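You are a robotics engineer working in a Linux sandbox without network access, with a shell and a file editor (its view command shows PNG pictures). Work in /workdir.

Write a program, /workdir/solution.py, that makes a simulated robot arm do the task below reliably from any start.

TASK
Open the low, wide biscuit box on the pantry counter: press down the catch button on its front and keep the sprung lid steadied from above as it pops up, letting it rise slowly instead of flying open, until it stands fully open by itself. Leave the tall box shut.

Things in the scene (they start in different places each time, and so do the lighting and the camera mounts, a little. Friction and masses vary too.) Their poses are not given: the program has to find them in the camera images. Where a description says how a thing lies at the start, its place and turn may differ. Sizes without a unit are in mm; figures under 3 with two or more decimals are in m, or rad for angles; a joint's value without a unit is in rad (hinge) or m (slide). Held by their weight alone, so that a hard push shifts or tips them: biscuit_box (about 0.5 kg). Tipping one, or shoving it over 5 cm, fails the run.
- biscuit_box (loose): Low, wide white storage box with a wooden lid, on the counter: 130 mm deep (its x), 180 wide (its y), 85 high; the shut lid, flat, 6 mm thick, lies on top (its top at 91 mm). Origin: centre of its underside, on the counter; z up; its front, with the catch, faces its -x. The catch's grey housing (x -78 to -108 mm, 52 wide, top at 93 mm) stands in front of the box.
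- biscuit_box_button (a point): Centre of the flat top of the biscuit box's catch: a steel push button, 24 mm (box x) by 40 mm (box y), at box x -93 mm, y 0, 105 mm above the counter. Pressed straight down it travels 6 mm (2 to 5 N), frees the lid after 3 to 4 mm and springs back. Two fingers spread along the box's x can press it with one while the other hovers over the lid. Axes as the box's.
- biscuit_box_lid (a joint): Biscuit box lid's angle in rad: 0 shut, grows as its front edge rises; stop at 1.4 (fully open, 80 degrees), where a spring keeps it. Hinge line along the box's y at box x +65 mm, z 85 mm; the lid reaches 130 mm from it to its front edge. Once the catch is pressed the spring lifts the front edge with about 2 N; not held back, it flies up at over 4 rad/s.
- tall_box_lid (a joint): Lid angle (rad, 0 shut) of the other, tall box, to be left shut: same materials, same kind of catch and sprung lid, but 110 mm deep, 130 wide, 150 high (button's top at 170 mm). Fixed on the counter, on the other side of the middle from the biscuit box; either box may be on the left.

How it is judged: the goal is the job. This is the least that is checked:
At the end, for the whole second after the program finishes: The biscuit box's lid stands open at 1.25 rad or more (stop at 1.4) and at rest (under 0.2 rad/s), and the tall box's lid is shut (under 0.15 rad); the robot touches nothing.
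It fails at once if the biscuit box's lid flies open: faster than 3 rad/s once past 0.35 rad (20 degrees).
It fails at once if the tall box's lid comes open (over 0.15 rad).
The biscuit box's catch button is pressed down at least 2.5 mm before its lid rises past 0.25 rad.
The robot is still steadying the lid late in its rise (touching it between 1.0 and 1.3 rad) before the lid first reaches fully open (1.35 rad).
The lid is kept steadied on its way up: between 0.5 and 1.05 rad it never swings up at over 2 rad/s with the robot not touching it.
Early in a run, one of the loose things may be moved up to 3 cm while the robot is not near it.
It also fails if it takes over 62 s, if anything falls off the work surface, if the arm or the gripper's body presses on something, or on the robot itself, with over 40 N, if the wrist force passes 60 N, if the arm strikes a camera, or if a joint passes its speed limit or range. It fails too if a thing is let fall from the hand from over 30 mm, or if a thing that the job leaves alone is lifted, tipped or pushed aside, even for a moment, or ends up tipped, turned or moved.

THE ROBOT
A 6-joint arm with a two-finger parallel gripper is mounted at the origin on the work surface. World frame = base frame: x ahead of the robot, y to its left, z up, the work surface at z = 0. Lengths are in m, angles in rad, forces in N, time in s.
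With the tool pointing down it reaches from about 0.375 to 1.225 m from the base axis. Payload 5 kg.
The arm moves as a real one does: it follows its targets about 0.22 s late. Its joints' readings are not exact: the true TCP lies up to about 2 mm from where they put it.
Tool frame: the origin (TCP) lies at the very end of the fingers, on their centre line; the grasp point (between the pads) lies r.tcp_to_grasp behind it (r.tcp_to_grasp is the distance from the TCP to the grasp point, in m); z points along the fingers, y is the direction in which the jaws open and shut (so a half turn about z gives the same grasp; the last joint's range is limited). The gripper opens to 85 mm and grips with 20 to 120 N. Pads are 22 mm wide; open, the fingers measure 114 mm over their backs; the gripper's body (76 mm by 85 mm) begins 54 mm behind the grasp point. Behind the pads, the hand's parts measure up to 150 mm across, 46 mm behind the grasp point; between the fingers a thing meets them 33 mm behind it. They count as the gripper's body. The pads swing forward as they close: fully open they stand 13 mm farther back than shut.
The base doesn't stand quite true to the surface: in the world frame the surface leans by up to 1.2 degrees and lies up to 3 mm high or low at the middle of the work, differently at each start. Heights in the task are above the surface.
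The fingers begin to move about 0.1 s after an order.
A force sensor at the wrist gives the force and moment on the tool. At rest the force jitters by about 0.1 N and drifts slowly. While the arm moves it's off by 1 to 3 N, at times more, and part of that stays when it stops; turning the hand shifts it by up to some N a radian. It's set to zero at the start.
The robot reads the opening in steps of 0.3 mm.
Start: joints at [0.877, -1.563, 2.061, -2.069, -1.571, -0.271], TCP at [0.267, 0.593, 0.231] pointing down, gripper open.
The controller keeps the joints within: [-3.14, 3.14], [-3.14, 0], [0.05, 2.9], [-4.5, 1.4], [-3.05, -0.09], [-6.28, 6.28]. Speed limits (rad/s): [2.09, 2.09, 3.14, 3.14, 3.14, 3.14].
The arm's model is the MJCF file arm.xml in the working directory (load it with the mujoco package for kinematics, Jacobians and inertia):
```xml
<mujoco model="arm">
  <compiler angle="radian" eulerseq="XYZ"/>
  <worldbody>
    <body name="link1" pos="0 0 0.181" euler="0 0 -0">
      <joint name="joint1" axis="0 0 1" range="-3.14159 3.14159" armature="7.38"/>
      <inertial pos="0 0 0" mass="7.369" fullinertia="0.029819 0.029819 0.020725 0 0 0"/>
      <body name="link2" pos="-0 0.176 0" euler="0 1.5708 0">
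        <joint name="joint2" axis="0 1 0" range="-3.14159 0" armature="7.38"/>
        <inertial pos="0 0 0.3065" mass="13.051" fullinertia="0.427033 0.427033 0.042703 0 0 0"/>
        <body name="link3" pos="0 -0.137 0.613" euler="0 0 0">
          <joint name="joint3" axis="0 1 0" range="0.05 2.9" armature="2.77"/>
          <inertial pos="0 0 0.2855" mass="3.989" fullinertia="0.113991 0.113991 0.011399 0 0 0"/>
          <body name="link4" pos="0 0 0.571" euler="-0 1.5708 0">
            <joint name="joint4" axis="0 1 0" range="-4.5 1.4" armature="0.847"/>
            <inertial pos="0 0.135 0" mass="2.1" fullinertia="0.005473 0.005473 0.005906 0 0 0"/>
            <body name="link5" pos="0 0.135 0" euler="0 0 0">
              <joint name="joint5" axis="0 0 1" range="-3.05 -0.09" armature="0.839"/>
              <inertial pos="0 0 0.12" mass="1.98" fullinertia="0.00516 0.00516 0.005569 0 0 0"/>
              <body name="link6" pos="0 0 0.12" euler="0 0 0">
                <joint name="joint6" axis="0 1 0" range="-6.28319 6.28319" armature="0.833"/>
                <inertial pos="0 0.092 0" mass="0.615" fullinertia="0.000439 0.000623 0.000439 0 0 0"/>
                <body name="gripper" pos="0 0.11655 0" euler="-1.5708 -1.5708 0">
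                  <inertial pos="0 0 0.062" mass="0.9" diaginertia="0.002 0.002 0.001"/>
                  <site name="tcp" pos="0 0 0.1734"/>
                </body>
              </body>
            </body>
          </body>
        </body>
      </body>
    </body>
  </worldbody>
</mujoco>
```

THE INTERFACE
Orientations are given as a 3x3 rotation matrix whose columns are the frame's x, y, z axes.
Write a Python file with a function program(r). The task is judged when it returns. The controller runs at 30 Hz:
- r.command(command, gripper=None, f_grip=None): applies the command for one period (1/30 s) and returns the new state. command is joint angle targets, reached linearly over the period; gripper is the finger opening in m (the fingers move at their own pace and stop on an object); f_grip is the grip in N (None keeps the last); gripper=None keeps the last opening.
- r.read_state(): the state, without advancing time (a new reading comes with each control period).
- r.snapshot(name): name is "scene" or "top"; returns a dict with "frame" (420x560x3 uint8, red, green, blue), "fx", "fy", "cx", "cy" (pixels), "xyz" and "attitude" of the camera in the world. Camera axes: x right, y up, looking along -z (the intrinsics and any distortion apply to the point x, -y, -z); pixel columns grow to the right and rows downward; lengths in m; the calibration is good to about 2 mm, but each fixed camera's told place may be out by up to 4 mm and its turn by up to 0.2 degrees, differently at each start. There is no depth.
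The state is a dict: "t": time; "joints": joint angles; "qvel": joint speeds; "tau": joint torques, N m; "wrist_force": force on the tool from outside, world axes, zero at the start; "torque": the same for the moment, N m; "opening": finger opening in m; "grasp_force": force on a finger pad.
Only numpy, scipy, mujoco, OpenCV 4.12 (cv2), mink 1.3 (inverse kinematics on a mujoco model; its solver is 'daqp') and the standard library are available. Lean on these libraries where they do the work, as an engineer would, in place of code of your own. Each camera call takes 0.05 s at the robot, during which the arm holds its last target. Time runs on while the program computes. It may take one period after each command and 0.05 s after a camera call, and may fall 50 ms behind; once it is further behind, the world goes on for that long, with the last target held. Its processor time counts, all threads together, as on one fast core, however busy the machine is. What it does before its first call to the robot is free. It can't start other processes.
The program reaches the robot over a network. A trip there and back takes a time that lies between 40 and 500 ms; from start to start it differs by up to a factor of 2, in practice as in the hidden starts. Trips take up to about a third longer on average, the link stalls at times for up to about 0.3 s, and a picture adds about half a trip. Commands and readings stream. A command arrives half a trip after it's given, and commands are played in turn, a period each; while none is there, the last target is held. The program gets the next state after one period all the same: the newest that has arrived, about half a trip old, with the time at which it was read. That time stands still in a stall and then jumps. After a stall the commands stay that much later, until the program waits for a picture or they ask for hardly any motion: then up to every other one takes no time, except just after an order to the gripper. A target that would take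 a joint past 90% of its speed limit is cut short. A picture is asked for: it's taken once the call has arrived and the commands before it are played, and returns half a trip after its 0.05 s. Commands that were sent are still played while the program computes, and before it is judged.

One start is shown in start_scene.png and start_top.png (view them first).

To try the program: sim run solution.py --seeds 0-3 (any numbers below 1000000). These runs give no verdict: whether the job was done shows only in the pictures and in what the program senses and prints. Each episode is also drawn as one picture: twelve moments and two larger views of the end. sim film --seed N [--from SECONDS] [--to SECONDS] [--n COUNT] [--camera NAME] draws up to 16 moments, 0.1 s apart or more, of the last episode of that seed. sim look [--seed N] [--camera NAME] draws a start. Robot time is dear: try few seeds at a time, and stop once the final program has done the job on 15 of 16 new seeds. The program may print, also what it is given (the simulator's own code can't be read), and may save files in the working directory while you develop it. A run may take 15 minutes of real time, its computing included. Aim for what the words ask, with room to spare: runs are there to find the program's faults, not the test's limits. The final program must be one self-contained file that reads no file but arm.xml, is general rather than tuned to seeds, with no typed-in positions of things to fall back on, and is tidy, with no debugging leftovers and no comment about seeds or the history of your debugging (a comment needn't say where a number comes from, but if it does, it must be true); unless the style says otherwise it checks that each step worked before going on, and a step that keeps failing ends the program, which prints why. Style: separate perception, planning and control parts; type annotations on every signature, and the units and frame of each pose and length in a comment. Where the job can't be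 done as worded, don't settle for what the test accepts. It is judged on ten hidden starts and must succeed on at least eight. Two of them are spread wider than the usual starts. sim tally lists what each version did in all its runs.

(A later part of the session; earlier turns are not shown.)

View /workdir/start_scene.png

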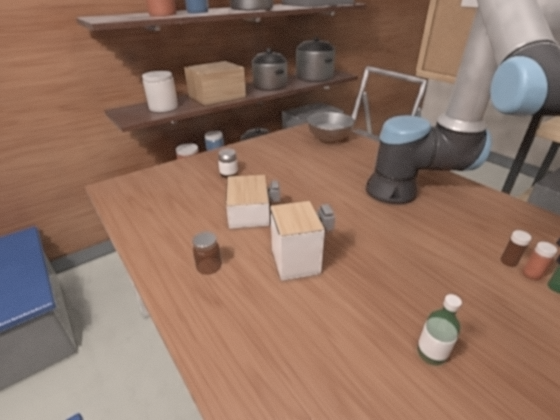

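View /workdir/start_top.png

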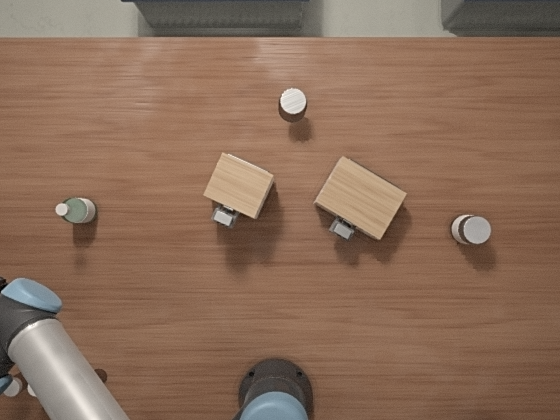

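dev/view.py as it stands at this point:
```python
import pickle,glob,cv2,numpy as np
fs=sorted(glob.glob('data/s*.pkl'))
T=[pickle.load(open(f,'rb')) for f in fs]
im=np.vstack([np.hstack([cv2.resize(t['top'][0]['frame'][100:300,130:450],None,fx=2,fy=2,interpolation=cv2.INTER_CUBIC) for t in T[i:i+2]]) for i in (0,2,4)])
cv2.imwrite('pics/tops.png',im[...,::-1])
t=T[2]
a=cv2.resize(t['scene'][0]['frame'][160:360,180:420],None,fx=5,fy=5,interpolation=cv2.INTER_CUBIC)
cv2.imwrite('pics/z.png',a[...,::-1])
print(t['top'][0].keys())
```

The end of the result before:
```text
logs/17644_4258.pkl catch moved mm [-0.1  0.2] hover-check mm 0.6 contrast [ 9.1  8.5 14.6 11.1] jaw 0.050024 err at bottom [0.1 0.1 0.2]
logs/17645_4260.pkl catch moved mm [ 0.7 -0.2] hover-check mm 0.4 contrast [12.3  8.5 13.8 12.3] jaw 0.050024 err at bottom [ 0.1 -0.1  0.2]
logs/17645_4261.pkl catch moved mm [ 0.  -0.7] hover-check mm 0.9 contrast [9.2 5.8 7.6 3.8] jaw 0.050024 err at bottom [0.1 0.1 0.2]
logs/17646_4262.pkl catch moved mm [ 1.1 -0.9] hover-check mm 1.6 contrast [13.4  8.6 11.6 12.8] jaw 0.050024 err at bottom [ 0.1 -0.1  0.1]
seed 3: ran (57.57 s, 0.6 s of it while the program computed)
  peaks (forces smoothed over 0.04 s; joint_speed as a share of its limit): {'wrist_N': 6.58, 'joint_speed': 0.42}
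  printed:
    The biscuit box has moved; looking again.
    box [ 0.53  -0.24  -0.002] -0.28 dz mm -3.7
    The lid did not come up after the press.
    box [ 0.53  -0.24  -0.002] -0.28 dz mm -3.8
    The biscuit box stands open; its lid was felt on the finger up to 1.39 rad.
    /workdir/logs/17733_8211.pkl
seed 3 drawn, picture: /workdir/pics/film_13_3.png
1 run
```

```bash
cd /workdir; python - <<'E'
import pickle,glob
log,shots,n=pickle.load(open(glob.glob('logs/*.pkl')[0],'rb')); print([(a,t) for a,t,_ in shots])
E
cat solution.py; awk 'length>120' solution.py
```

```text
[('scene', 0.4917), ('top', 1.1167), ('scene', 8.0333), ('scene', 13.9833), ('top', 14.7917), ('scene', 32.65), ('top', 56.0167)]
"""Open the biscuit box: one finger presses the catch, the other rides the lid up to its stop.

Units are m, rad, N and s. Frames:
  world  the robot's base frame, z up.
  box    origin under the middle of a box, on the counter; z up; the catch is on the -x side.
  tool   origin at the ends of the shut fingers; z along the fingers, y along the jaws' travel.
"""
from __future__ import annotations

from dataclasses import dataclass, replace
from typing import Any, Callable

import cv2
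import mink
import mujoco
import numpy as np
from scipy import ndimage, optimize
from scipy.spatial.transform import Rotation

Array = np.ndarray
State = dict[str, Any]  # one reading of the robot


class StepFailed(Exception):
    """A step did not have the effect it should."""


# ---------------------------------------------------------------- the things

@dataclass(frozen=True)
class BoxShape:
    name: str
    depth: float   # m, along box x
    width: float   # m, along box y
    height: float  # m, box z of the hinge and of the shut lid's underside


BISCUIT_BOX = BoxShape("biscuit box", 0.130, 0.180, 0.085)
TALL_BOX = BoxShape("tall box", 0.110, 0.130, 0.150)
LID_THICKNESS = 0.006  # m
LID_STOP = 1.4         # rad, fully open
BUTTON_AHEAD = 0.028   # m, from a box's front face to the middle of its button, along box -x
BUTTON_ABOVE = 0.020   # m, from the hinge's height to the button's top, along box z


@dataclass(frozen=True)
class Box:
    shape: BoxShape
    origin: Array  # m, world
    yaw: float     # rad, box x from world x, about world z

    @property
    def axes(self) -> Array:
        """The box's axes as columns, world."""
        return Rotation.from_euler("z", self.yaw).as_matrix()

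    def to_world(self, points: Array) -> Array:
        """Points (m, box) -> points (m, world)."""
        return self.origin + points @ self.axes.T

    def button(self) -> Array:
        """Middle of the button's top (m, box)."""
        return np.array([-self.shape.depth / 2 - BUTTON_AHEAD, 0.0, self.shape.height + BUTTON_ABOVE])

    def lid_point(self, angle: float, reach: float, side: float = 0.0) -> Array:
        """Point (m, box) on the lid's top face, `reach` m from the hinge and at box y `side` m."""
        hinge = np.array([self.shape.depth / 2, side, self.shape.height])
        along = np.array([-np.cos(angle), 0.0, np.sin(angle)])
        normal = np.array([np.sin(angle), 0.0, np.cos(angle)])
        return hinge + reach * along + LID_THICKNESS * normal

    def lid_corners(self, angle: float) -> Array:
        """Corners (m, world) of the lid's top face, in order round it, at a lid angle (rad)."""
        depth, half = self.shape.depth, self.shape.width / 2
        corners = [(0.0, -half), (0.0, half), (depth, half), (depth, -half)]
        return self.to_world(np.array([self.lid_point(angle, *c) for c in corners]))


# ---------------------------------------------------------------- perception

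SEARCH_X = (0.30, 1.10)   # m, world: the part of the counter that is searched
SEARCH_Y = (-0.60, 0.60)  # m, world
SEARCH_CELL = 0.004       # m
MIN_CONTRAST = 1.5        # grey levels, the step in View.pale at which a lid's edge counts as seen


class View:
    """One camera picture, reduced to how much each pixel looks like pale wood (lids) and grey (catches)."""

    def __init__(self, shot: dict[str, Any]) -> None:
        self.eye = np.asarray(shot["xyz"], float)            # m, world
        self.attitude = np.asarray(shot["attitude"], float)  # camera axes, world
        self.focal = np.array([shot["fx"], shot["fy"]])      # pixels
        self.centre = np.array([shot["cx"], shot["cy"]])     # pixels
        red, green, blue = cv2.split(cv2.GaussianBlur(shot["frame"].astype(np.float32), (0, 0), 0.8))
        counter = ground_grid(0.0, 5 * SEARCH_CELL)
        counter_hue = np.median(self.sample((green - blue) / np.maximum(red - blue, 1.0), counter))
        saturation = (red - blue) / (red + blue + 10.0)
        # A lid's pale wood is yellower than a box's white walls, and yellower and lighter than the counter.
        self.pale = (green - blue) - 0.75 * counter_hue * (red - blue) + 0.07 * green
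        # 0 on the counter, 1 on anything colourless.
        self.grey = 1.0 - saturation / np.median(self.sample(saturation, counter))

    def project(self, points: Array) -> Array:
        """Points (m, world) -> pixels (column, row)."""
        local = (points - self.eye) @ self.attitude
        return self.centre + self.focal * local[..., :2] * [1.0, -1.0] / -local[..., 2:]

    def sample(self, image: Array, points: Array) -> Array:
        """The image's values where the points (m, world) appear."""
        return interpolate(image, self.project(points))

    def lid_contrast(self, box: Box, angle: float = 0.0) -> Array:
        """For each edge of a supposed lid, how much more like pale wood it is just inside than outside."""
        corners = self.project(box.lid_corners(angle))
        sides = np.roll(corners, -1, axis=0) - corners
        inward = sides[:, ::-1] * [-1.0, 1.0] / np.linalg.norm(sides, axis=1, keepdims=True)
        inward *= np.sign(np.sum(inward * (corners.mean(axis=0) - corners), axis=1, keepdims=True))
        edges = corners + np.linspace(0.08, 0.92, 30)[:, None, None] * sides
        step = 2.0 * inward  # pixels
        return np.mean(interpolate(self.pale, edges + step) - interpolate(self.pale, edges - step), axis=0)

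    def shows_shut_lid(self, box: Box) -> bool:
        """Whether at least three edges of the shut lid show where they should."""
        return bool(np.sort(self.lid_contrast(box))[1] > MIN_CONTRAST)

    def catch_greyness(self, box: Box) -> float:
        """About 1 if there is a catch where the box should have one, about 0 if not."""
        patch = np.array([[x, y, 0.0] for x in (-0.006, 0.0, 0.006) for y in (-0.012, 0.0, 0.012)])  # m, box
        return float(np.mean(self.sample(self.grey, box.to_world(box.button() + patch))))


def interpolate(image: Array, pixels: Array) -> Array:
    """The image's values at pixels (column, row)."""
    return ndimage.map_coordinates(image, [pixels[..., 1], pixels[..., 0]], order=1, mode="nearest")


def ground_grid(height: float, cell: float) -> Array:
    """Level grid of points (m, world) over the searched area; rows run along x, columns along y."""
    x, y = np.meshgrid(np.arange(*SEARCH_X, cell), np.arange(*SEARCH_Y, cell), indexing="ij")
    return np.stack([x, y, np.full_like(x, height)], axis=-1)


def search_lid(top: View, shape: BoxShape) -> Box:
    """Rough pose of a box: where all four edges of a lid of its size, and a catch, show best."""
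    grid = ground_grid(shape.height + LID_THICKNESS, SEARCH_CELL)
    pale, grey = top.sample(top.pale, grid), top.sample(top.grey, grid)
    rows, columns = pale.shape
    size = int(np.hypot(rows, columns))
    depth, width = shape.depth / SEARCH_CELL, shape.width / SEARCH_CELL  # cells
    gap = 0.007 / SEARCH_CELL                                            # cells, either side of an edge
    button = round(depth / 2 + BUTTON_AHEAD / SEARCH_CELL)               # cells

    def edge_pair(strips: Array, half: float, axis: int) -> Array:
        """Evidence, 0 to 1, for two edges `half` cells to either side; a strong one cannot stand in for both."""
        inner, outer = round(half - gap), round(half + gap)
        a, b = (np.maximum(np.roll(strips, side * inner, axis) - np.roll(strips, side * outer, axis), 0.3)
                for side in (1, -1))
        return a / (a + 4.0) * b / (b + 4.0)

    best_score, best = -np.inf, None
    for yaw in np.radians(np.arange(-90.0, 90.0, 4.0)):
        # Turn the grid so that its rows run along the box's x.
        turn = cv2.getRotationMatrix2D((columns / 2, rows / 2), -np.degrees(yaw), 1.0)
        turn[:, 2] += [(size - columns) / 2, (size - rows) / 2]
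        turned = cv2.warpAffine(pale, turn, (size, size))
        edges = (edge_pair(cv2.blur(turned, (int(0.8 * width) | 1, 1)), depth / 2, 0)
                 * edge_pair(cv2.blur(turned, (1, int(0.8 * depth) | 1)), width / 2, 1))
        catches = np.clip(cv2.blur(cv2.warpAffine(grey, turn, (size, size)), (7, 5)), 0.1, 0.6)
        for flip, shift in ((0.0, button), (np.pi, -button)):
            _, score, _, cell = cv2.minMaxLoc(edges * np.roll(catches, shift, 0))
            if score > best_score:
                column, row = cv2.invertAffineTransform(turn) @ [*cell, 1.0]
                origin = np.array([SEARCH_X[0] + row * SEARCH_CELL, SEARCH_Y[0] + column * SEARCH_CELL, 0.0])
                best_score, best = score, Box(shape, origin, yaw + flip)
    return best


def fit_lid(view: View, box: Box, radius: float) -> Box:
    """Slide the box by up to about `radius` m and turn it, at its height, until its shut lid fits the view."""
    def moved(p: Array) -> Box:
        return replace(box, origin=box.origin + [p[0], p[1], 0.0], yaw=box.yaw + p[2] * 10.0)

    def misfit(p: Array) -> float:
        return -float(np.sum(view.lid_contrast(moved(p))))

    shifts = np.arange(-radius, radius + 1e-6, 0.004)  # m, world
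    start = min((np.array([x, y, 0.0]) for x in shifts for y in shifts), key=misfit)
    simplex = start + np.vstack([np.zeros(3), 0.003 * np.eye(3)])
    return moved(optimize.minimize(misfit, start, method="Nelder-Mead",
                                   options={"initial_simplex": simplex, "xatol": 5e-5, "fatol": 0.01}).x)


def triangulate(sightings: list[tuple[View, Box]]) -> Box:
    """One pose from the fits in several views, each good to about 4 mm across its line of sight."""
    first = sightings[0][1]
    lid = np.array([0.0, 0.0, first.shape.height + LID_THICKNESS])  # m, box
    # The counter's height is known to about as much, so world z = 0 counts as one more sighting.
    normal, target = np.diag([0.0, 0.0, 1.0]), np.zeros(3)
    for view, box in sightings:
        ray = box.origin + lid - view.eye
        across = np.eye(3) - np.outer(ray, ray) / (ray @ ray)
        normal, target = normal + across, target + across @ box.origin
    return replace(first, origin=np.linalg.solve(normal, target))


def locate(top: View, scene: View, shape: BoxShape) -> Box:
    """Pose (world) of a shut box."""
    from_top = fit_lid(top, search_lid(top, shape), 0.008)
    if not top.shows_shut_lid(from_top) or top.catch_greyness(from_top) < 0.3:
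        raise StepFailed(f"no shut {shape.name} is in view")
    sightings = [(top, from_top)]
    from_scene = fit_lid(scene, from_top, 0.020)
    if scene.shows_shut_lid(from_scene) and abs(from_scene.yaw - from_top.yaw) < 0.08:
        sightings.append((scene, from_scene))
    return triangulate(sightings)


def same_pose(a: Box, b: Box) -> bool:
    return bool(np.linalg.norm((a.origin - b.origin)[:2]) < 0.004 and abs(a.yaw - b.yaw) < 0.04)


def has_moved(before: View, after: View, box: Box) -> bool:
    """Whether a shut box lies differently in two pictures from one camera."""
    return not same_pose(fit_lid(before, box, 0.040), fit_lid(after, box, 0.040))


def lid_angle(scene: View, box: Box) -> float:
    """The lid angle (rad) at which the lid's three free edges show best."""
    angles = np.arange(0.0, 1.0, 0.05)
    return float(max(angles, key=lambda angle: scene.lid_contrast(box, angle)[1:].sum()))


def is_shut(top: View, box: Box) -> bool:
    return top.shows_shut_lid(fit_lid(top, box, 0.008))


def stands_open(top: View, box: Box) -> bool:
    """Whether the box's grey rim or inside shows from above, from its front to well past its middle."""
    x, y = np.meshgrid(np.linspace(-0.45, 0.25, 30) * box.shape.depth,
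                       np.linspace(-0.48, 0.48, 80) * box.shape.width, indexing="ij")
    mouth = np.stack([x, y, np.full_like(x, box.shape.height)], axis=-1)  # m, box
    greyest = top.sample(top.grey, box.to_world(mouth)).max(axis=1)
    return bool(np.percentile(greyest, 10) > 0.5)


# ---------------------------------------------------------------- planning

UP = np.array([0.0, 0.0, 1.0])  # world
JAW_GAP = 0.050         # m, between the pads while pressing and steadying
JAW_MAX = 0.085         # m
PAD_THICKNESS = 0.007   # m, along tool y
PAD_SETBACK = 0.002     # m, how far the fingers' ends lie behind the TCP at JAW_GAP, along tool z
TRAVEL_HEIGHT = 0.33    # m, world z of the TCP that clears the boxes, an open lid and the jars
HOVER = 0.014           # m, above the button as seen; more than the error in its height
PRESS_DEPTHS = (0.0050, 0.0056)  # m, for each try: past the catch's release, short of the button's stop
CLEAR_ANGLE = 0.22      # rad, lid angle by which the front finger has left the button
CHECK_ANGLE = 0.55      # rad, lid angle by which the lid must be known to follow the finger
END_ANGLE = LID_STOP + 0.10  # rad, the finger goes on to here so that the lid is left on its stop


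@dataclass(frozen=True)
class Pose:
    position: Array  # m, TCP, world
    axes: Array      # tool axes as columns, world

    def at_height(self, z: float) -> Pose:
        """The same pose at world z (m)."""
        return replace(self, position=np.array([*self.position[:2], z]))

    def towards(self, goal: Pose, share: float) -> Pose:
        """The pose a share of the way to the goal, on a path that swings round the base rather than past it."""
        start, end = (np.array([np.hypot(x, y), np.arctan2(y, x), z]) for x, y, z in (self.position, goal.position))
        radius, bearing, z = start + share * (end - start)  # m, rad, m; world
        turn = Rotation.from_matrix(goal.axes @ self.axes.T).as_rotvec()
        return Pose(np.array([radius * np.cos(bearing), radius * np.sin(bearing), z]),
                    Rotation.from_rotvec(share * turn).as_matrix() @ self.axes)


@dataclass(frozen=True)
class OpeningPlan:
    """Tool poses (world) with the hand pointing down and the jaws spread along the box's x.

    The front finger presses the button while the rear one hovers over the lid. The rear finger's
    end then follows the arc of one spot of the lid, whose edge rises freely between the fingers.
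    """
    box: Box
    axes: Array  # tool axes as columns, world

    @staticmethod
    def for_box(box: Box, near: Pose) -> OpeningPlan:
        """Of the two equivalent turns of the hand, takes the one closer to `near`."""
        options = [np.column_stack([np.cross(y, -UP), y, -UP]) for y in (box.axes[:, 0], -box.axes[:, 0])]
        return OpeningPlan(box, max(options, key=lambda axes: np.trace(axes.T @ near.axes)))

    def over_button(self, height: float) -> Pose:
        """The front finger's end `height` m above the middle of the unpressed button."""
        offset = [(JAW_GAP + PAD_THICKNESS) / 2, 0.0, height - PAD_SETBACK]  # m, box
        return Pose(self.box.to_world(self.box.button() + offset), self.axes)

    def on_lid(self, angle: float) -> Pose:
        """The rear finger's inner edge holding the lid at `angle` rad."""
        reach = self.box.shape.depth + BUTTON_AHEAD - PAD_THICKNESS / 2 - JAW_GAP  # m, from the hinge
        offset = [-JAW_GAP / 2, 0.0, -PAD_SETBACK]                                 # m, box
        return Pose(self.box.to_world(self.box.lid_point(angle, reach) + offset), self.axes)

    def angle_at(self, tcp: Array) -> float:
        """The lid angle (rad) that the rear finger allows with the TCP here (m, world)."""
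        return float(optimize.minimize_scalar(lambda angle: np.linalg.norm(self.on_lid(angle).position - tcp),
                                              bounds=(0.0, END_ANGLE), method="bounded").x)

    def with_touch(self, z: float) -> OpeningPlan:
        """The plan corrected for the button having been felt with the TCP at world z (m)."""
        error = z - self.over_button(0.0).position[2]
        return replace(self, box=replace(self.box, origin=self.box.origin + error * UP))


# ---------------------------------------------------------------- control

PERIOD = 1.0 / 30.0   # s
TRAVEL_SPEED = 0.30   # m/s, mean
TURN_SPEED = 0.8      # rad/s, mean
LID_SPEED = 0.22      # rad/s, mean
PROBE_SPEED = 0.003   # m/s
PROBE_LEAD = 0.003    # m, the most that a probing target may be ahead of the newest reading
TOUCH_FORCE = 1.3     # N, less than the button needs to start moving
PRESS_LIMIT = 10.0    # N, about what would rock the box
LID_MOMENT = 0.07     # N m at the wrist, less than the lid gives while it leans on the finger
LAST_TRY_BY = 36.0    # s, no time is left to finish a try begun later


class Arm:
    """Streams tool poses (world) to the robot and keeps its newest state."""

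    def __init__(self, robot: Any) -> None:
        self.robot = robot
        model = mujoco.MjModel.from_xml_path("arm.xml")
        self.solver, self.reader = mink.Configuration(model), mink.Configuration(model)
        self.task = mink.FrameTask("tcp", "site", position_cost=1.0, orientation_cost=1.0)
        self.state = robot.read_state()
        self.readings = [self.state]
        self.solver.update(self.state["joints"])
        self.target = self.pose_in(self.state)

    def pose_in(self, state: State) -> Pose:
        self.reader.update(state["joints"])
        tcp = self.reader.get_transform_frame_to_world("tcp", "site")
        return Pose(tcp.translation().copy(), tcp.rotation().as_matrix())

    def height(self) -> float:
        """Measured world z (m) of the TCP."""
        return float(self.pose_in(self.state).position[2])

    def recent(self, key: str) -> Array:
        """Median of the last few readings of a state entry."""
        return np.median([state[key] for state in self.readings[-7:]], axis=0)

    def step(self, pose: Pose, jaws: float | None = None) -> None:
        """Command a pose, and perhaps a jaw opening (m), for one period."""
        self.task.set_target(mink.SE3.from_rotation_and_translation(mink.SO3.from_matrix(pose.axes), pose.position))
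        for _ in range(3):
            self.solver.integrate_inplace(mink.solve_ik(self.solver, [self.task], 1.0, "daqp", damping=1e-9), 1.0)
        if np.linalg.norm(self.task.compute_error(self.solver)) > 1e-3:
            raise StepFailed(f"the arm cannot reach {pose.position.round(3)}")
        self.target = pose
        self.state = self.robot.command(self.solver.q.copy(), gripper=jaws)
        self.readings.append(self.state)

    def follow(self, path: Callable[[float], Pose], duration: float) -> None:
        """Run along a path, given for shares 0 to 1, in `duration` s with a soft start and stop."""
        for u in np.linspace(0.0, 1.0, int(duration / PERIOD) + 2)[1:]:
            self.step(path(u * u * (3.0 - 2.0 * u)))

    def move(self, goal: Pose, speed: float = TRAVEL_SPEED) -> None:
        """Go to a pose at a mean speed in m/s."""
        start = self.target
        distance = np.linalg.norm(goal.position - start.position)
        turn = Rotation.from_matrix(goal.axes @ start.axes.T).magnitude()
        self.follow(lambda share: start.towards(goal, share), max(distance / speed, turn / TURN_SPEED, 0.6))

    def travel(self, goal: Pose) -> None:
        """Go up, across above everything, and down to a pose."""
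        self.move(self.target.at_height(TRAVEL_HEIGHT), TRAVEL_SPEED / 2)
        self.move(goal.at_height(TRAVEL_HEIGHT))
        if goal.position[2] < TRAVEL_HEIGHT:
            self.move(goal, TRAVEL_SPEED / 2)
        self.settle()

    def hold(self, duration: float) -> None:
        """Stay on the target for `duration` s."""
        for _ in range(round(duration / PERIOD)):
            self.step(self.target)

    def settle(self) -> None:
        """Wait until the readings show the arm at its target."""
        for _ in range(round(2.5 / PERIOD)):
            self.step(self.target)
            error = np.linalg.norm(self.pose_in(self.state).position - self.target.position)  # m
            if error < 0.0006:
                return
        if error > 0.003:
            raise StepFailed(f"the arm stays {error:.3f} m from its target")

    def set_jaws(self, gap: float, duration: float) -> None:
        """Bring the jaws' opening to `gap` m over `duration` s."""
        for jaws in np.linspace(self.state["opening"], gap, round(duration / PERIOD) + 1)[1:]:
            self.step(self.target, float(np.clip(jaws, 0.0, JAW_MAX)))

    def await_jaws(self, gap: float) -> None:
        """Wait until the jaws' opening reads `gap` m."""
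        for _ in range(round(2.0 / PERIOD)):
            if abs(self.state["opening"] - gap) < 0.002:
                return
            self.step(self.target)
        raise StepFailed(f"the jaws stand at {self.state['opening']:.3f} m, not {gap:.3f} m")

    def look(self, camera: str) -> View:
        return View(self.robot.snapshot(camera))


def survey(arm: Arm) -> tuple[Box, Box, View]:
    """Poses (world) of the biscuit box and the tall box, and the scene picture taken first."""
    for tries_left in (2, 1, 0):
        scene, top = arm.look("scene"), arm.look("top")
        try:
            biscuit_box, tall_box = locate(top, scene, BISCUIT_BOX), locate(top, scene, TALL_BOX)
            if np.linalg.norm(biscuit_box.origin - tall_box.origin) < TALL_BOX.width:
                raise StepFailed("the two boxes cannot be told apart")
            return biscuit_box, tall_box, scene
        except StepFailed:
            if not tries_left:
                raise


def approach(arm: Arm, lookout: Pose) -> tuple[OpeningPlan, Box]:
    """Find the boxes and hover over the button, starting over if the box is moved meanwhile."""
    previous = None
    for _ in range(3):
        box, tall_box, scene = survey(arm)
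        plan = OpeningPlan.for_box(box, lookout)
        arm.set_jaws(JAW_GAP, PERIOD)
        arm.travel(plan.over_button(HOVER))
        arm.await_jaws(JAW_GAP)
        seen_twice = previous is not None and same_pose(previous, box)
        if seen_twice or not has_moved(scene, arm.look("scene"), box):
            return plan, tall_box
        print("The biscuit box has moved; looking again.")
        previous = box
        arm.travel(lookout)
    raise StepFailed("the biscuit box keeps moving")


def feel_button(arm: Arm, plan: OpeningPlan, free_force: float) -> float:
    """Creep down until force z passes its free reading (N); returns the TCP's world z (m) at the touch."""
    lowest = plan.over_button(-0.011).position[2]  # m, world; lower still, the fingers would meet the box
    untouched = arm.height()                       # m, world
    deadline = arm.state["t"] + 14.0               # s
    while untouched > lowest + 0.0005 and arm.state["t"] < deadline:
        z = max(arm.target.position[2] - PROBE_SPEED * PERIOD, arm.height() - PROBE_LEAD, lowest)
        arm.step(arm.target.at_height(z))
        if arm.state["wrist_force"][2] - free_force < TOUCH_FORCE:
            untouched = arm.height()
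            continue
        touch = (untouched + arm.height()) / 2
        arm.settle()
        arm.hold(0.2)
        if arm.recent("wrist_force")[2] - free_force > 1.4 * TOUCH_FORCE:
            return touch
        # The sensor had only wandered.
        free_force, untouched = arm.recent("wrist_force")[2], arm.height()
    raise StepFailed("the finger did not find the button")


def press(arm: Arm, plan: OpeningPlan, depth: float, free_force: float) -> None:
    """Push the button `depth` m down, or until force z is PRESS_LIMIT over its free reading (N)."""
    bottom = plan.over_button(-depth).position[2]  # m, world
    for _ in range(round((depth / PROBE_SPEED + 2.0) / PERIOD)):
        arm.step(arm.target.at_height(max(arm.target.position[2] - PROBE_SPEED * PERIOD, bottom)))
        if arm.state["wrist_force"][2] - free_force > PRESS_LIMIT:
            return
        if arm.height() < bottom + 0.0004:
            break
    arm.hold(0.3)


def lead_lid(arm: Arm, plan: OpeningPlan, start: float, end: float) -> list[State]:
    """Take the rear finger along the lid's arc from one angle to another (rad); returns the readings."""
    first = len(arm.readings)
    arm.follow(lambda share: plan.on_lid(start + share * (end - start)), (end - start) / LID_SPEED)
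    arm.settle()
    return arm.readings[first:]


def loaded(readings: list[State], free_moment: Array) -> Array:
    """For each reading, whether the wrist moment has lastingly left its free value (N m, world)."""
    moments = [np.linalg.norm(state["torque"] - free_moment) for state in readings]
    return ndimage.median_filter(moments, size=7, mode="nearest") > LID_MOMENT


def free_lid(arm: Arm, plan: OpeningPlan) -> OpeningPlan:
    """Press the catch until the lid follows the finger up to CHECK_ANGLE; returns the plan as felt."""
    for depth in PRESS_DEPTHS:
        arm.hold(0.3)
        free_force, free_moment = arm.recent("wrist_force")[2], arm.recent("torque")
        felt = plan.with_touch(feel_button(arm, plan, free_force))
        press(arm, felt, depth, free_force)
        arm.move(felt.on_lid(CLEAR_ANGLE), 0.015)
        rise = lead_lid(arm, felt, CLEAR_ANGLE, CHECK_ANGLE)
        lid_felt = loaded(rise[len(rise) // 2:], free_moment).mean() > 0.5
        if lid_felt or lid_angle(arm.look("scene"), plan.box) > CHECK_ANGLE / 2:
            return felt
        print("The lid did not come up after the press.")
        if arm.state["t"] > LAST_TRY_BY:
            break
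        arm.move(felt.over_button(HOVER / 2), 0.04)
        arm.settle()
    raise StepFailed("the catch does not free the lid")


def steady_to_stop(arm: Arm, plan: OpeningPlan) -> float:
    """Lead the lid onto its stop and let go; returns the angle (rad) up to which it leant on the finger."""
    rise = lead_lid(arm, plan, CHECK_ANGLE, END_ANGLE)
    # Opening the jaws takes both fingers well clear of the lid and of the tongue on its edge.
    arm.set_jaws(JAW_MAX, 0.7)
    arm.await_jaws(JAW_MAX)
    leaning = np.flatnonzero(loaded(rise, arm.recent("torque")))
    return plan.angle_at(arm.pose_in(rise[leaning[-1]]).position) if leaning.size else CHECK_ANGLE


def open_biscuit_box(arm: Arm) -> None:
    lookout = arm.target.at_height(TRAVEL_HEIGHT)  # above the start, out of both cameras' way
    plan, tall_box = approach(arm, lookout)
    plan = free_lid(arm, plan)
    steadied = steady_to_stop(arm, plan)
    arm.travel(lookout)
    top = arm.look("top")
    if not stands_open(top, plan.box):
        raise StepFailed("the biscuit box's lid does not look fully open")
    if not is_shut(top, tall_box):
        raise StepFailed("the tall box does not look shut")
    if steadied < LID_STOP - 0.2:
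        raise StepFailed(f"the lid is open, but was felt on the finger only up to {steadied:.2f} rad")
    print(f"The biscuit box stands open; its lid was felt on the finger up to {steadied:.2f} rad.")


def program(r: Any) -> None:
    try:
        open_biscuit_box(Arm(r))
    except StepFailed as failure:
        print(f"Stopped: {failure}.")
```

```bash
cd /workdir; python - <<'E'
s=open('solution.py').read()
def rep(a,b):
    global s
    assert s.count(a)==1,a
    s=s.replace(a,b)
rep("LAST_TRY_BY = 36.0 ","LAST_TRY_BY = 35.0 ")
rep("    def moved(p: Array) -> Box:\n",'    def moved(p: Array) -> Box:\n        """p: shift in x and y (m, world), and the turn as an arc (m) at 0.1 m from the box\'s middle."""\n')
rep("p[2] * 10.0","p[2] / 0.1")
rep("def same_pose(a: Box, b: Box) -> bool:\n",'def same_pose(a: Box, b: Box) -> bool:\n    """Whether two poses (world) agree within 0.004 m along the counter and 0.04 rad."""\n')
rep("def is_shut(top: View, box: Box) -> bool:\n",'def is_shut(top: View, box: Box) -> bool:\n    """Whether a shut lid shows from above within 0.008 m of the box\'s pose (world)."""\n')
rep('"""Level grid of points (m, world) over the searched area; rows run along x, columns along y."""','"""Points (m, world) `cell` m apart at world z `height` m over the searched area, indexed by x, then y."""')
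rep("# Turn the grid so that its rows run along the box's x.","# Turn the grid so that its first index runs along the box's x.")
rep("def pose_in(self, state: State) -> Pose:\n",'def pose_in(self, state: State) -> Pose:\n        """The tool pose (world) given by a reading\'s joints."""\n')
open('solution.py','w').write(s)
E
sim run solution.py --seeds 100-107
```

```text
seed 100: ran (28.42 s, 0.31 s of it while the program computed)
  peaks (forces smoothed over 0.04 s; joint_speed as a share of its limit): {'wrist_N': 5.92, 'joint_speed': 0.36}
  printed:
    The biscuit box stands open; its lid was felt on the finger up to 1.40 rad.
seed 101: ran (33.14 s, 0.31 s of it while the program computed)
  peaks (forces smoothed over 0.04 s; joint_speed as a share of its limit): {'wrist_N': 6.36, 'joint_speed': 0.49}
  printed:
    The biscuit box stands open; its lid was felt on the finger up to 1.38 rad.
seed 102: ran (29.07 s, 0.28 s of it while the program computed)
  peaks (forces smoothed over 0.04 s; joint_speed as a share of its limit): {'wrist_N': 6.83, 'joint_speed': 0.48}
  printed:
    The biscuit box stands open; its lid was felt on the finger up to 1.38 rad.
seed 103: ran (32.62 s, 0.3 s of it while the program computed)
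  peaks (forces smoothed over 0.04 s; joint_speed as a share of its limit): {'wrist_N': 6.92, 'joint_speed': 0.45}
  printed:
    The biscuit box stands open; its lid was felt on the finger up to 1.38 rad.
seed 104: ran (29.5 s, 0.28 s of it while the program computed)
  peaks (forces smoothed over 0.04 s; joint_speed as a share of its limit): {'wrist_N': 6.67, 'joint_speed': 0.37}
  printed:
    The biscuit box stands open; its lid was felt on the finger up to 1.44 rad.
seed 105: ran (31.0 s, 0.34 s of it while the program computed)
  peaks (forces smoothed over 0.04 s; joint_speed as a share of its limit): {'wrist_N': 6.79, 'joint_speed': 0.35}
  printed:
    The biscuit box stands open; its lid was felt on the finger up to 1.39 rad.
seed 106: ran (34.23 s, 0.29 s of it while the program computed)
  peaks (forces smoothed over 0.04 s; joint_speed as a share of its limit): {'wrist_N': 6.48, 'joint_speed': 0.41}
  printed:
    The biscuit box stands open; its lid was felt on the finger up to 1.41 rad.
seed 107: ran (28.88 s, 0.29 s of it while the program computed)
  peaks (forces smoothed over 0.04 s; joint_speed as a share of its limit): {'wrist_N': 6.49, 'joint_speed': 0.39}
  printed:
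    The biscuit box stands open; its lid was felt on the finger up to 1.39 rad.
seed 100 drawn, picture: /workdir/pics/film_21_100.png
seed 101 drawn, picture: /workdir/pics/film_21_101.png
seed 102 drawn, picture: /workdir/pics/film_21_102.png
seed 103 drawn, picture: /workdir/pics/film_21_103.png
seed 104 drawn, picture: /workdir/pics/film_21_104.png
seed 105 drawn, picture: /workdir/pics/film_21_105.png
seed 106 drawn, picture: /workdir/pics/film_21_106.png
seed 107 drawn, picture: /workdir/pics/film_21_107.png
8 run
```

```bash
cd /workdir; cat > dev/ends.py <<'E'
import cv2,glob,sys,numpy as np
ims=[]
for s in range(int(sys.argv[1]),int(sys.argv[2])+1):
    im=cv2.imread(glob.glob(f'pics/film_*_{s}.png')[0]); a=np.hstack([im[760:1020,60:560],im[790:1050,700:1080]]).copy(); cv2.putText(a,str(s),(5,20),0,.7,(0,255,255),2); ims.append(a)
cv2.imwrite('pics/z.png',np.vstack([np.hstack(ims[i:i+2]) for i in range(0,len(ims),2)]))
E
python dev/ends.py 100 107
```

View /workdir/pics/z.png

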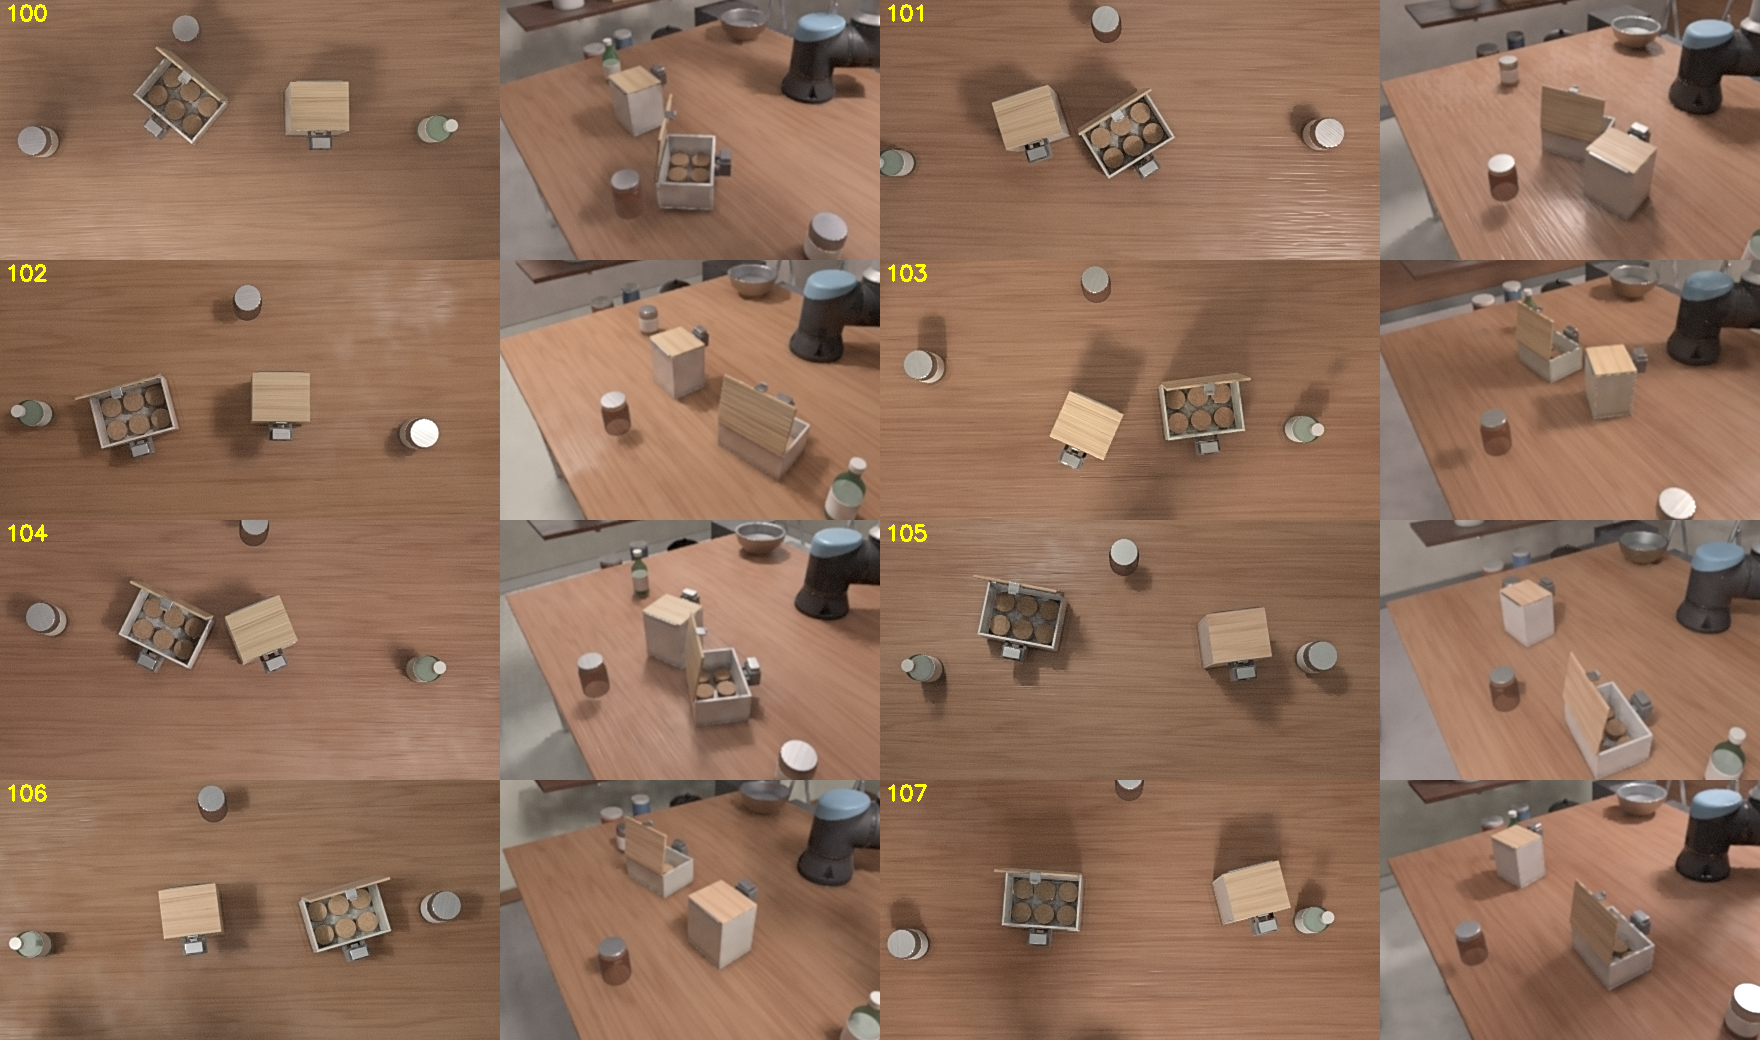

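```bash
cd /workdir; sim run solution.py --seeds 108-115 | grep -v drawn; python dev/ends.py 108 115; sim tally
```

View /workdir/pics/z.png

```text
seed 108: ran (29.2 s, 0.29 s of it while the program computed)
  peaks (forces smoothed over 0.04 s; joint_speed as a share of its limit): {'wrist_N': 6.19, 'joint_speed': 0.37}
  printed:
    The biscuit box stands open; its lid was felt on the finger up to 1.43 rad.
seed 109: ran (31.92 s, 0.33 s of it while the program computed)
  peaks (forces smoothed over 0.04 s; joint_speed as a share of its limit): {'wrist_N': 6.62, 'joint_speed': 0.41}
  printed:
    The biscuit box stands open; its lid was felt on the finger up to 1.42 rad.
seed 110: ran (32.41 s, 0.29 s of it while the program computed)
  peaks (forces smoothed over 0.04 s; joint_speed as a share of its limit): {'wrist_N': 6.24, 'joint_speed': 0.41}
  printed:
    The biscuit box stands open; its lid was felt on the finger up to 1.45 rad.
seed 111: ran (29.76 s, 0.28 s of it while the program computed)
  peaks (forces smoothed over 0.04 s; joint_speed as a share of its limit): {'wrist_N': 6.74, 'joint_speed': 0.42}
  printed:
    The biscuit box stands open; its lid was felt on the finger up to 1.42 rad.
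seed 112: ran (31.86 s, 0.3 s of it while the program computed)
  peaks (forces smoothed over 0.04 s; joint_speed as a share of its limit): {'wrist_N': 6.57, 'joint_speed': 0.37}
  printed:
    The biscuit box stands open; its lid was felt on the finger up to 1.37 rad.
seed 113: ran (28.98 s, 0.29 s of it while the program computed)
  peaks (forces smoothed over 0.04 s; joint_speed as a share of its limit): {'wrist_N': 6.99, 'joint_speed': 0.41}
  printed:
    The biscuit box stands open; its lid was felt on the finger up to 1.41 rad.
seed 114: ran (32.43 s, 0.32 s of it while the program computed)
  peaks (forces smoothed over 0.04 s; joint_speed as a share of its limit): {'wrist_N': 6.32, 'joint_speed': 0.39}
  printed:
    The biscuit box stands open; its lid was felt on the finger up to 1.42 rad.
seed 115: ran (33.32 s, 0.33 s of it while the program computed)
  peaks (forces smoothed over 0.04 s; joint_speed as a share of its limit): {'wrist_N': 6.77, 'joint_speed': 0.39}
  printed:
    The biscuit box stands open; its lid was felt on the finger up to 1.40 rad.
8 run
version 1, dev/grab.py: 6 runs, on seeds 0-5; peak wrist force 0 N, highest fall 0 mm, largest shift of a thing to be left alone 0 mm
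version 2, dev/try0.py: 2 runs, on seeds 0-1; peak wrist force 7 N, highest fall 0 mm, largest shift of a thing to be left alone 0 mm
version 3, dev/try.py: 4 runs, on seeds 2-5; peak wrist force 7 N, highest fall 0 mm, largest shift of a thing to be left alone 0 mm
version 4, dev/force.py: 1 runs, on seeds 3; peak wrist force 7 N, highest fall 0 mm, largest shift of a thing to be left alone 0 mm
version 5, solution.py as it stands: 16 runs, on seeds 100-115; peak wrist force 7 N, highest fall 0 mm, largest shift of a thing to be left alone 0 mm
```

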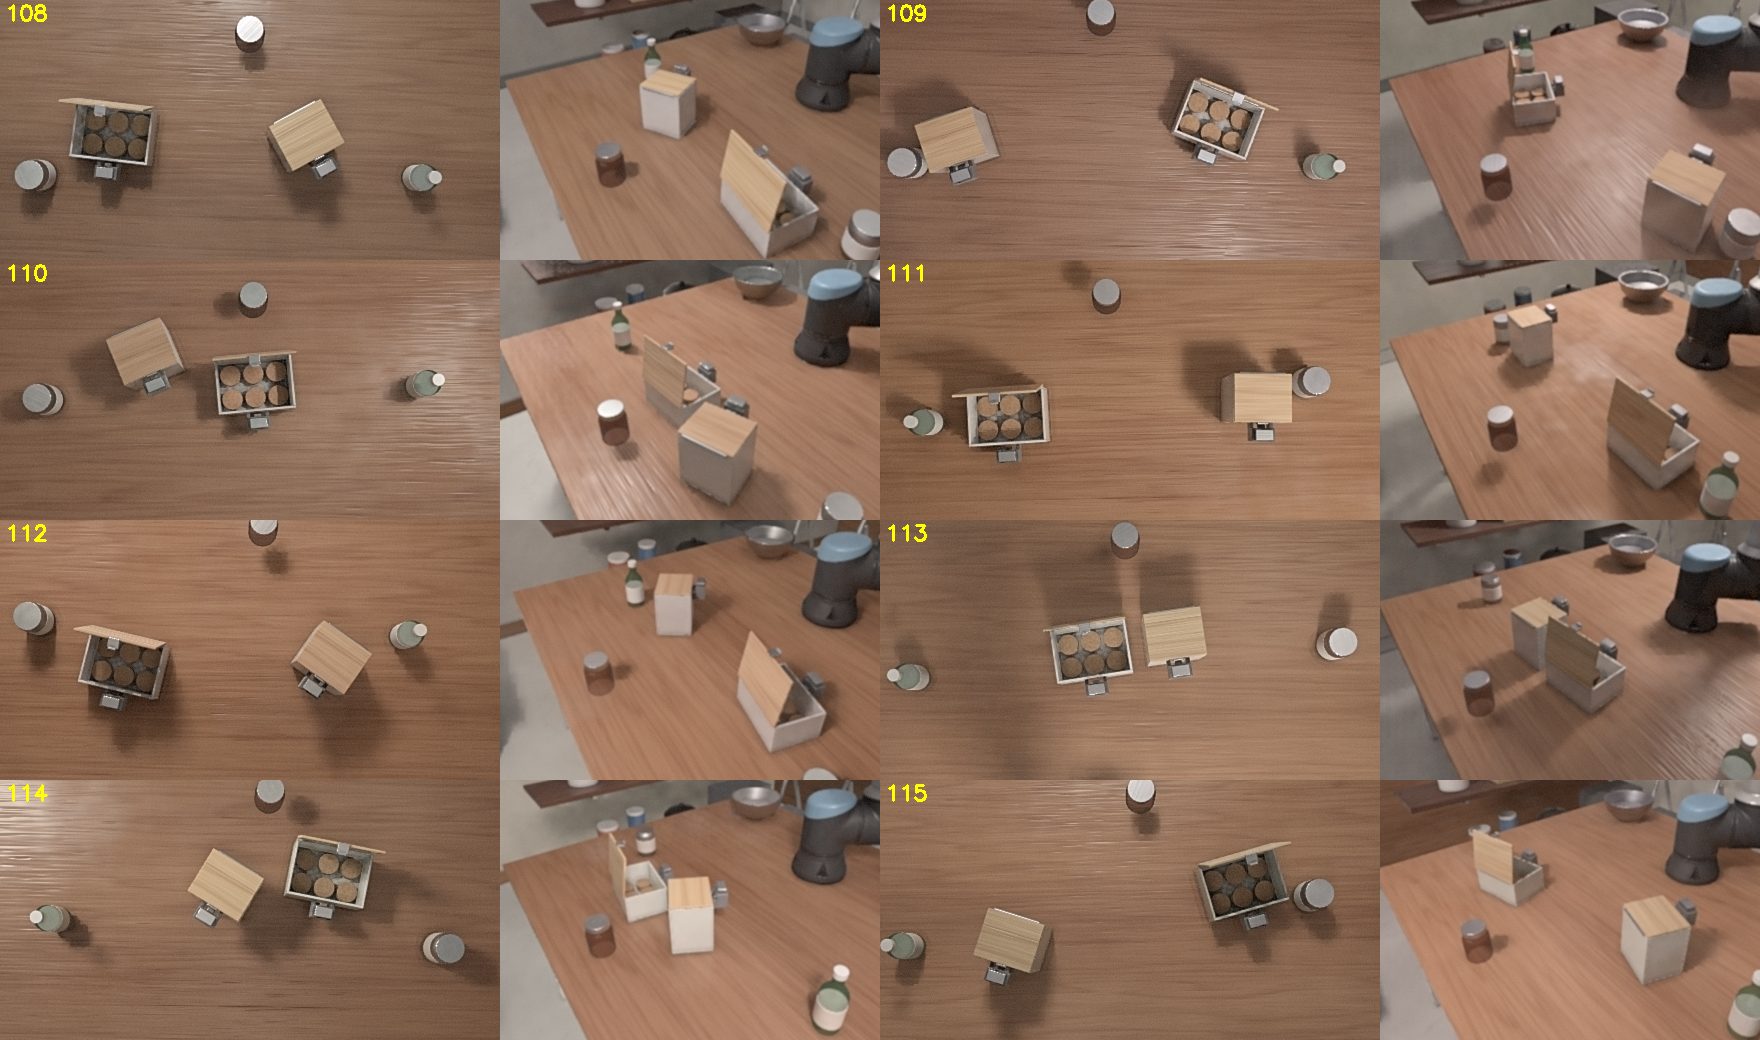

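```bash
cd /workdir; python - <<'E'
import pickle,glob
from solution import *
rng=np.random.default_rng(1); res={}
for f in glob.glob('old/176*.pkl'):
    log,shots,notes=pickle.load(open(f,'rb')); box=Box(BISCUIT_BOX,*notes['box'])
    a,b=[s for n,_,s in shots if n=='scene'][:2]; A,B=View(a),View(b); c=box.lid_corners(0)
    for d in (0,.006,.015,.03):
        for ang in rng.uniform(0,6.28,6):
            H=cv2.getPerspectiveTransform(np.float32(B.project(c)),np.float32(B.project(c+d*np.array([np.cos(ang),np.sin(ang),0]))))
            res.setdefault(d,[]).append(has_moved(A,View({**b,'frame':cv2.warpPerspective(b['frame'],H,(560,420),borderMode=cv2.BORDER_REPLICATE)}),box))
print({d:f'{sum(v)}/{len(v)}' for d,v in res.items()})
E
rm -rf __pycache__
```

```text
{0: '0/24', 0.006: '24/24', 0.015: '24/24', 0.03: '24/24'}
```

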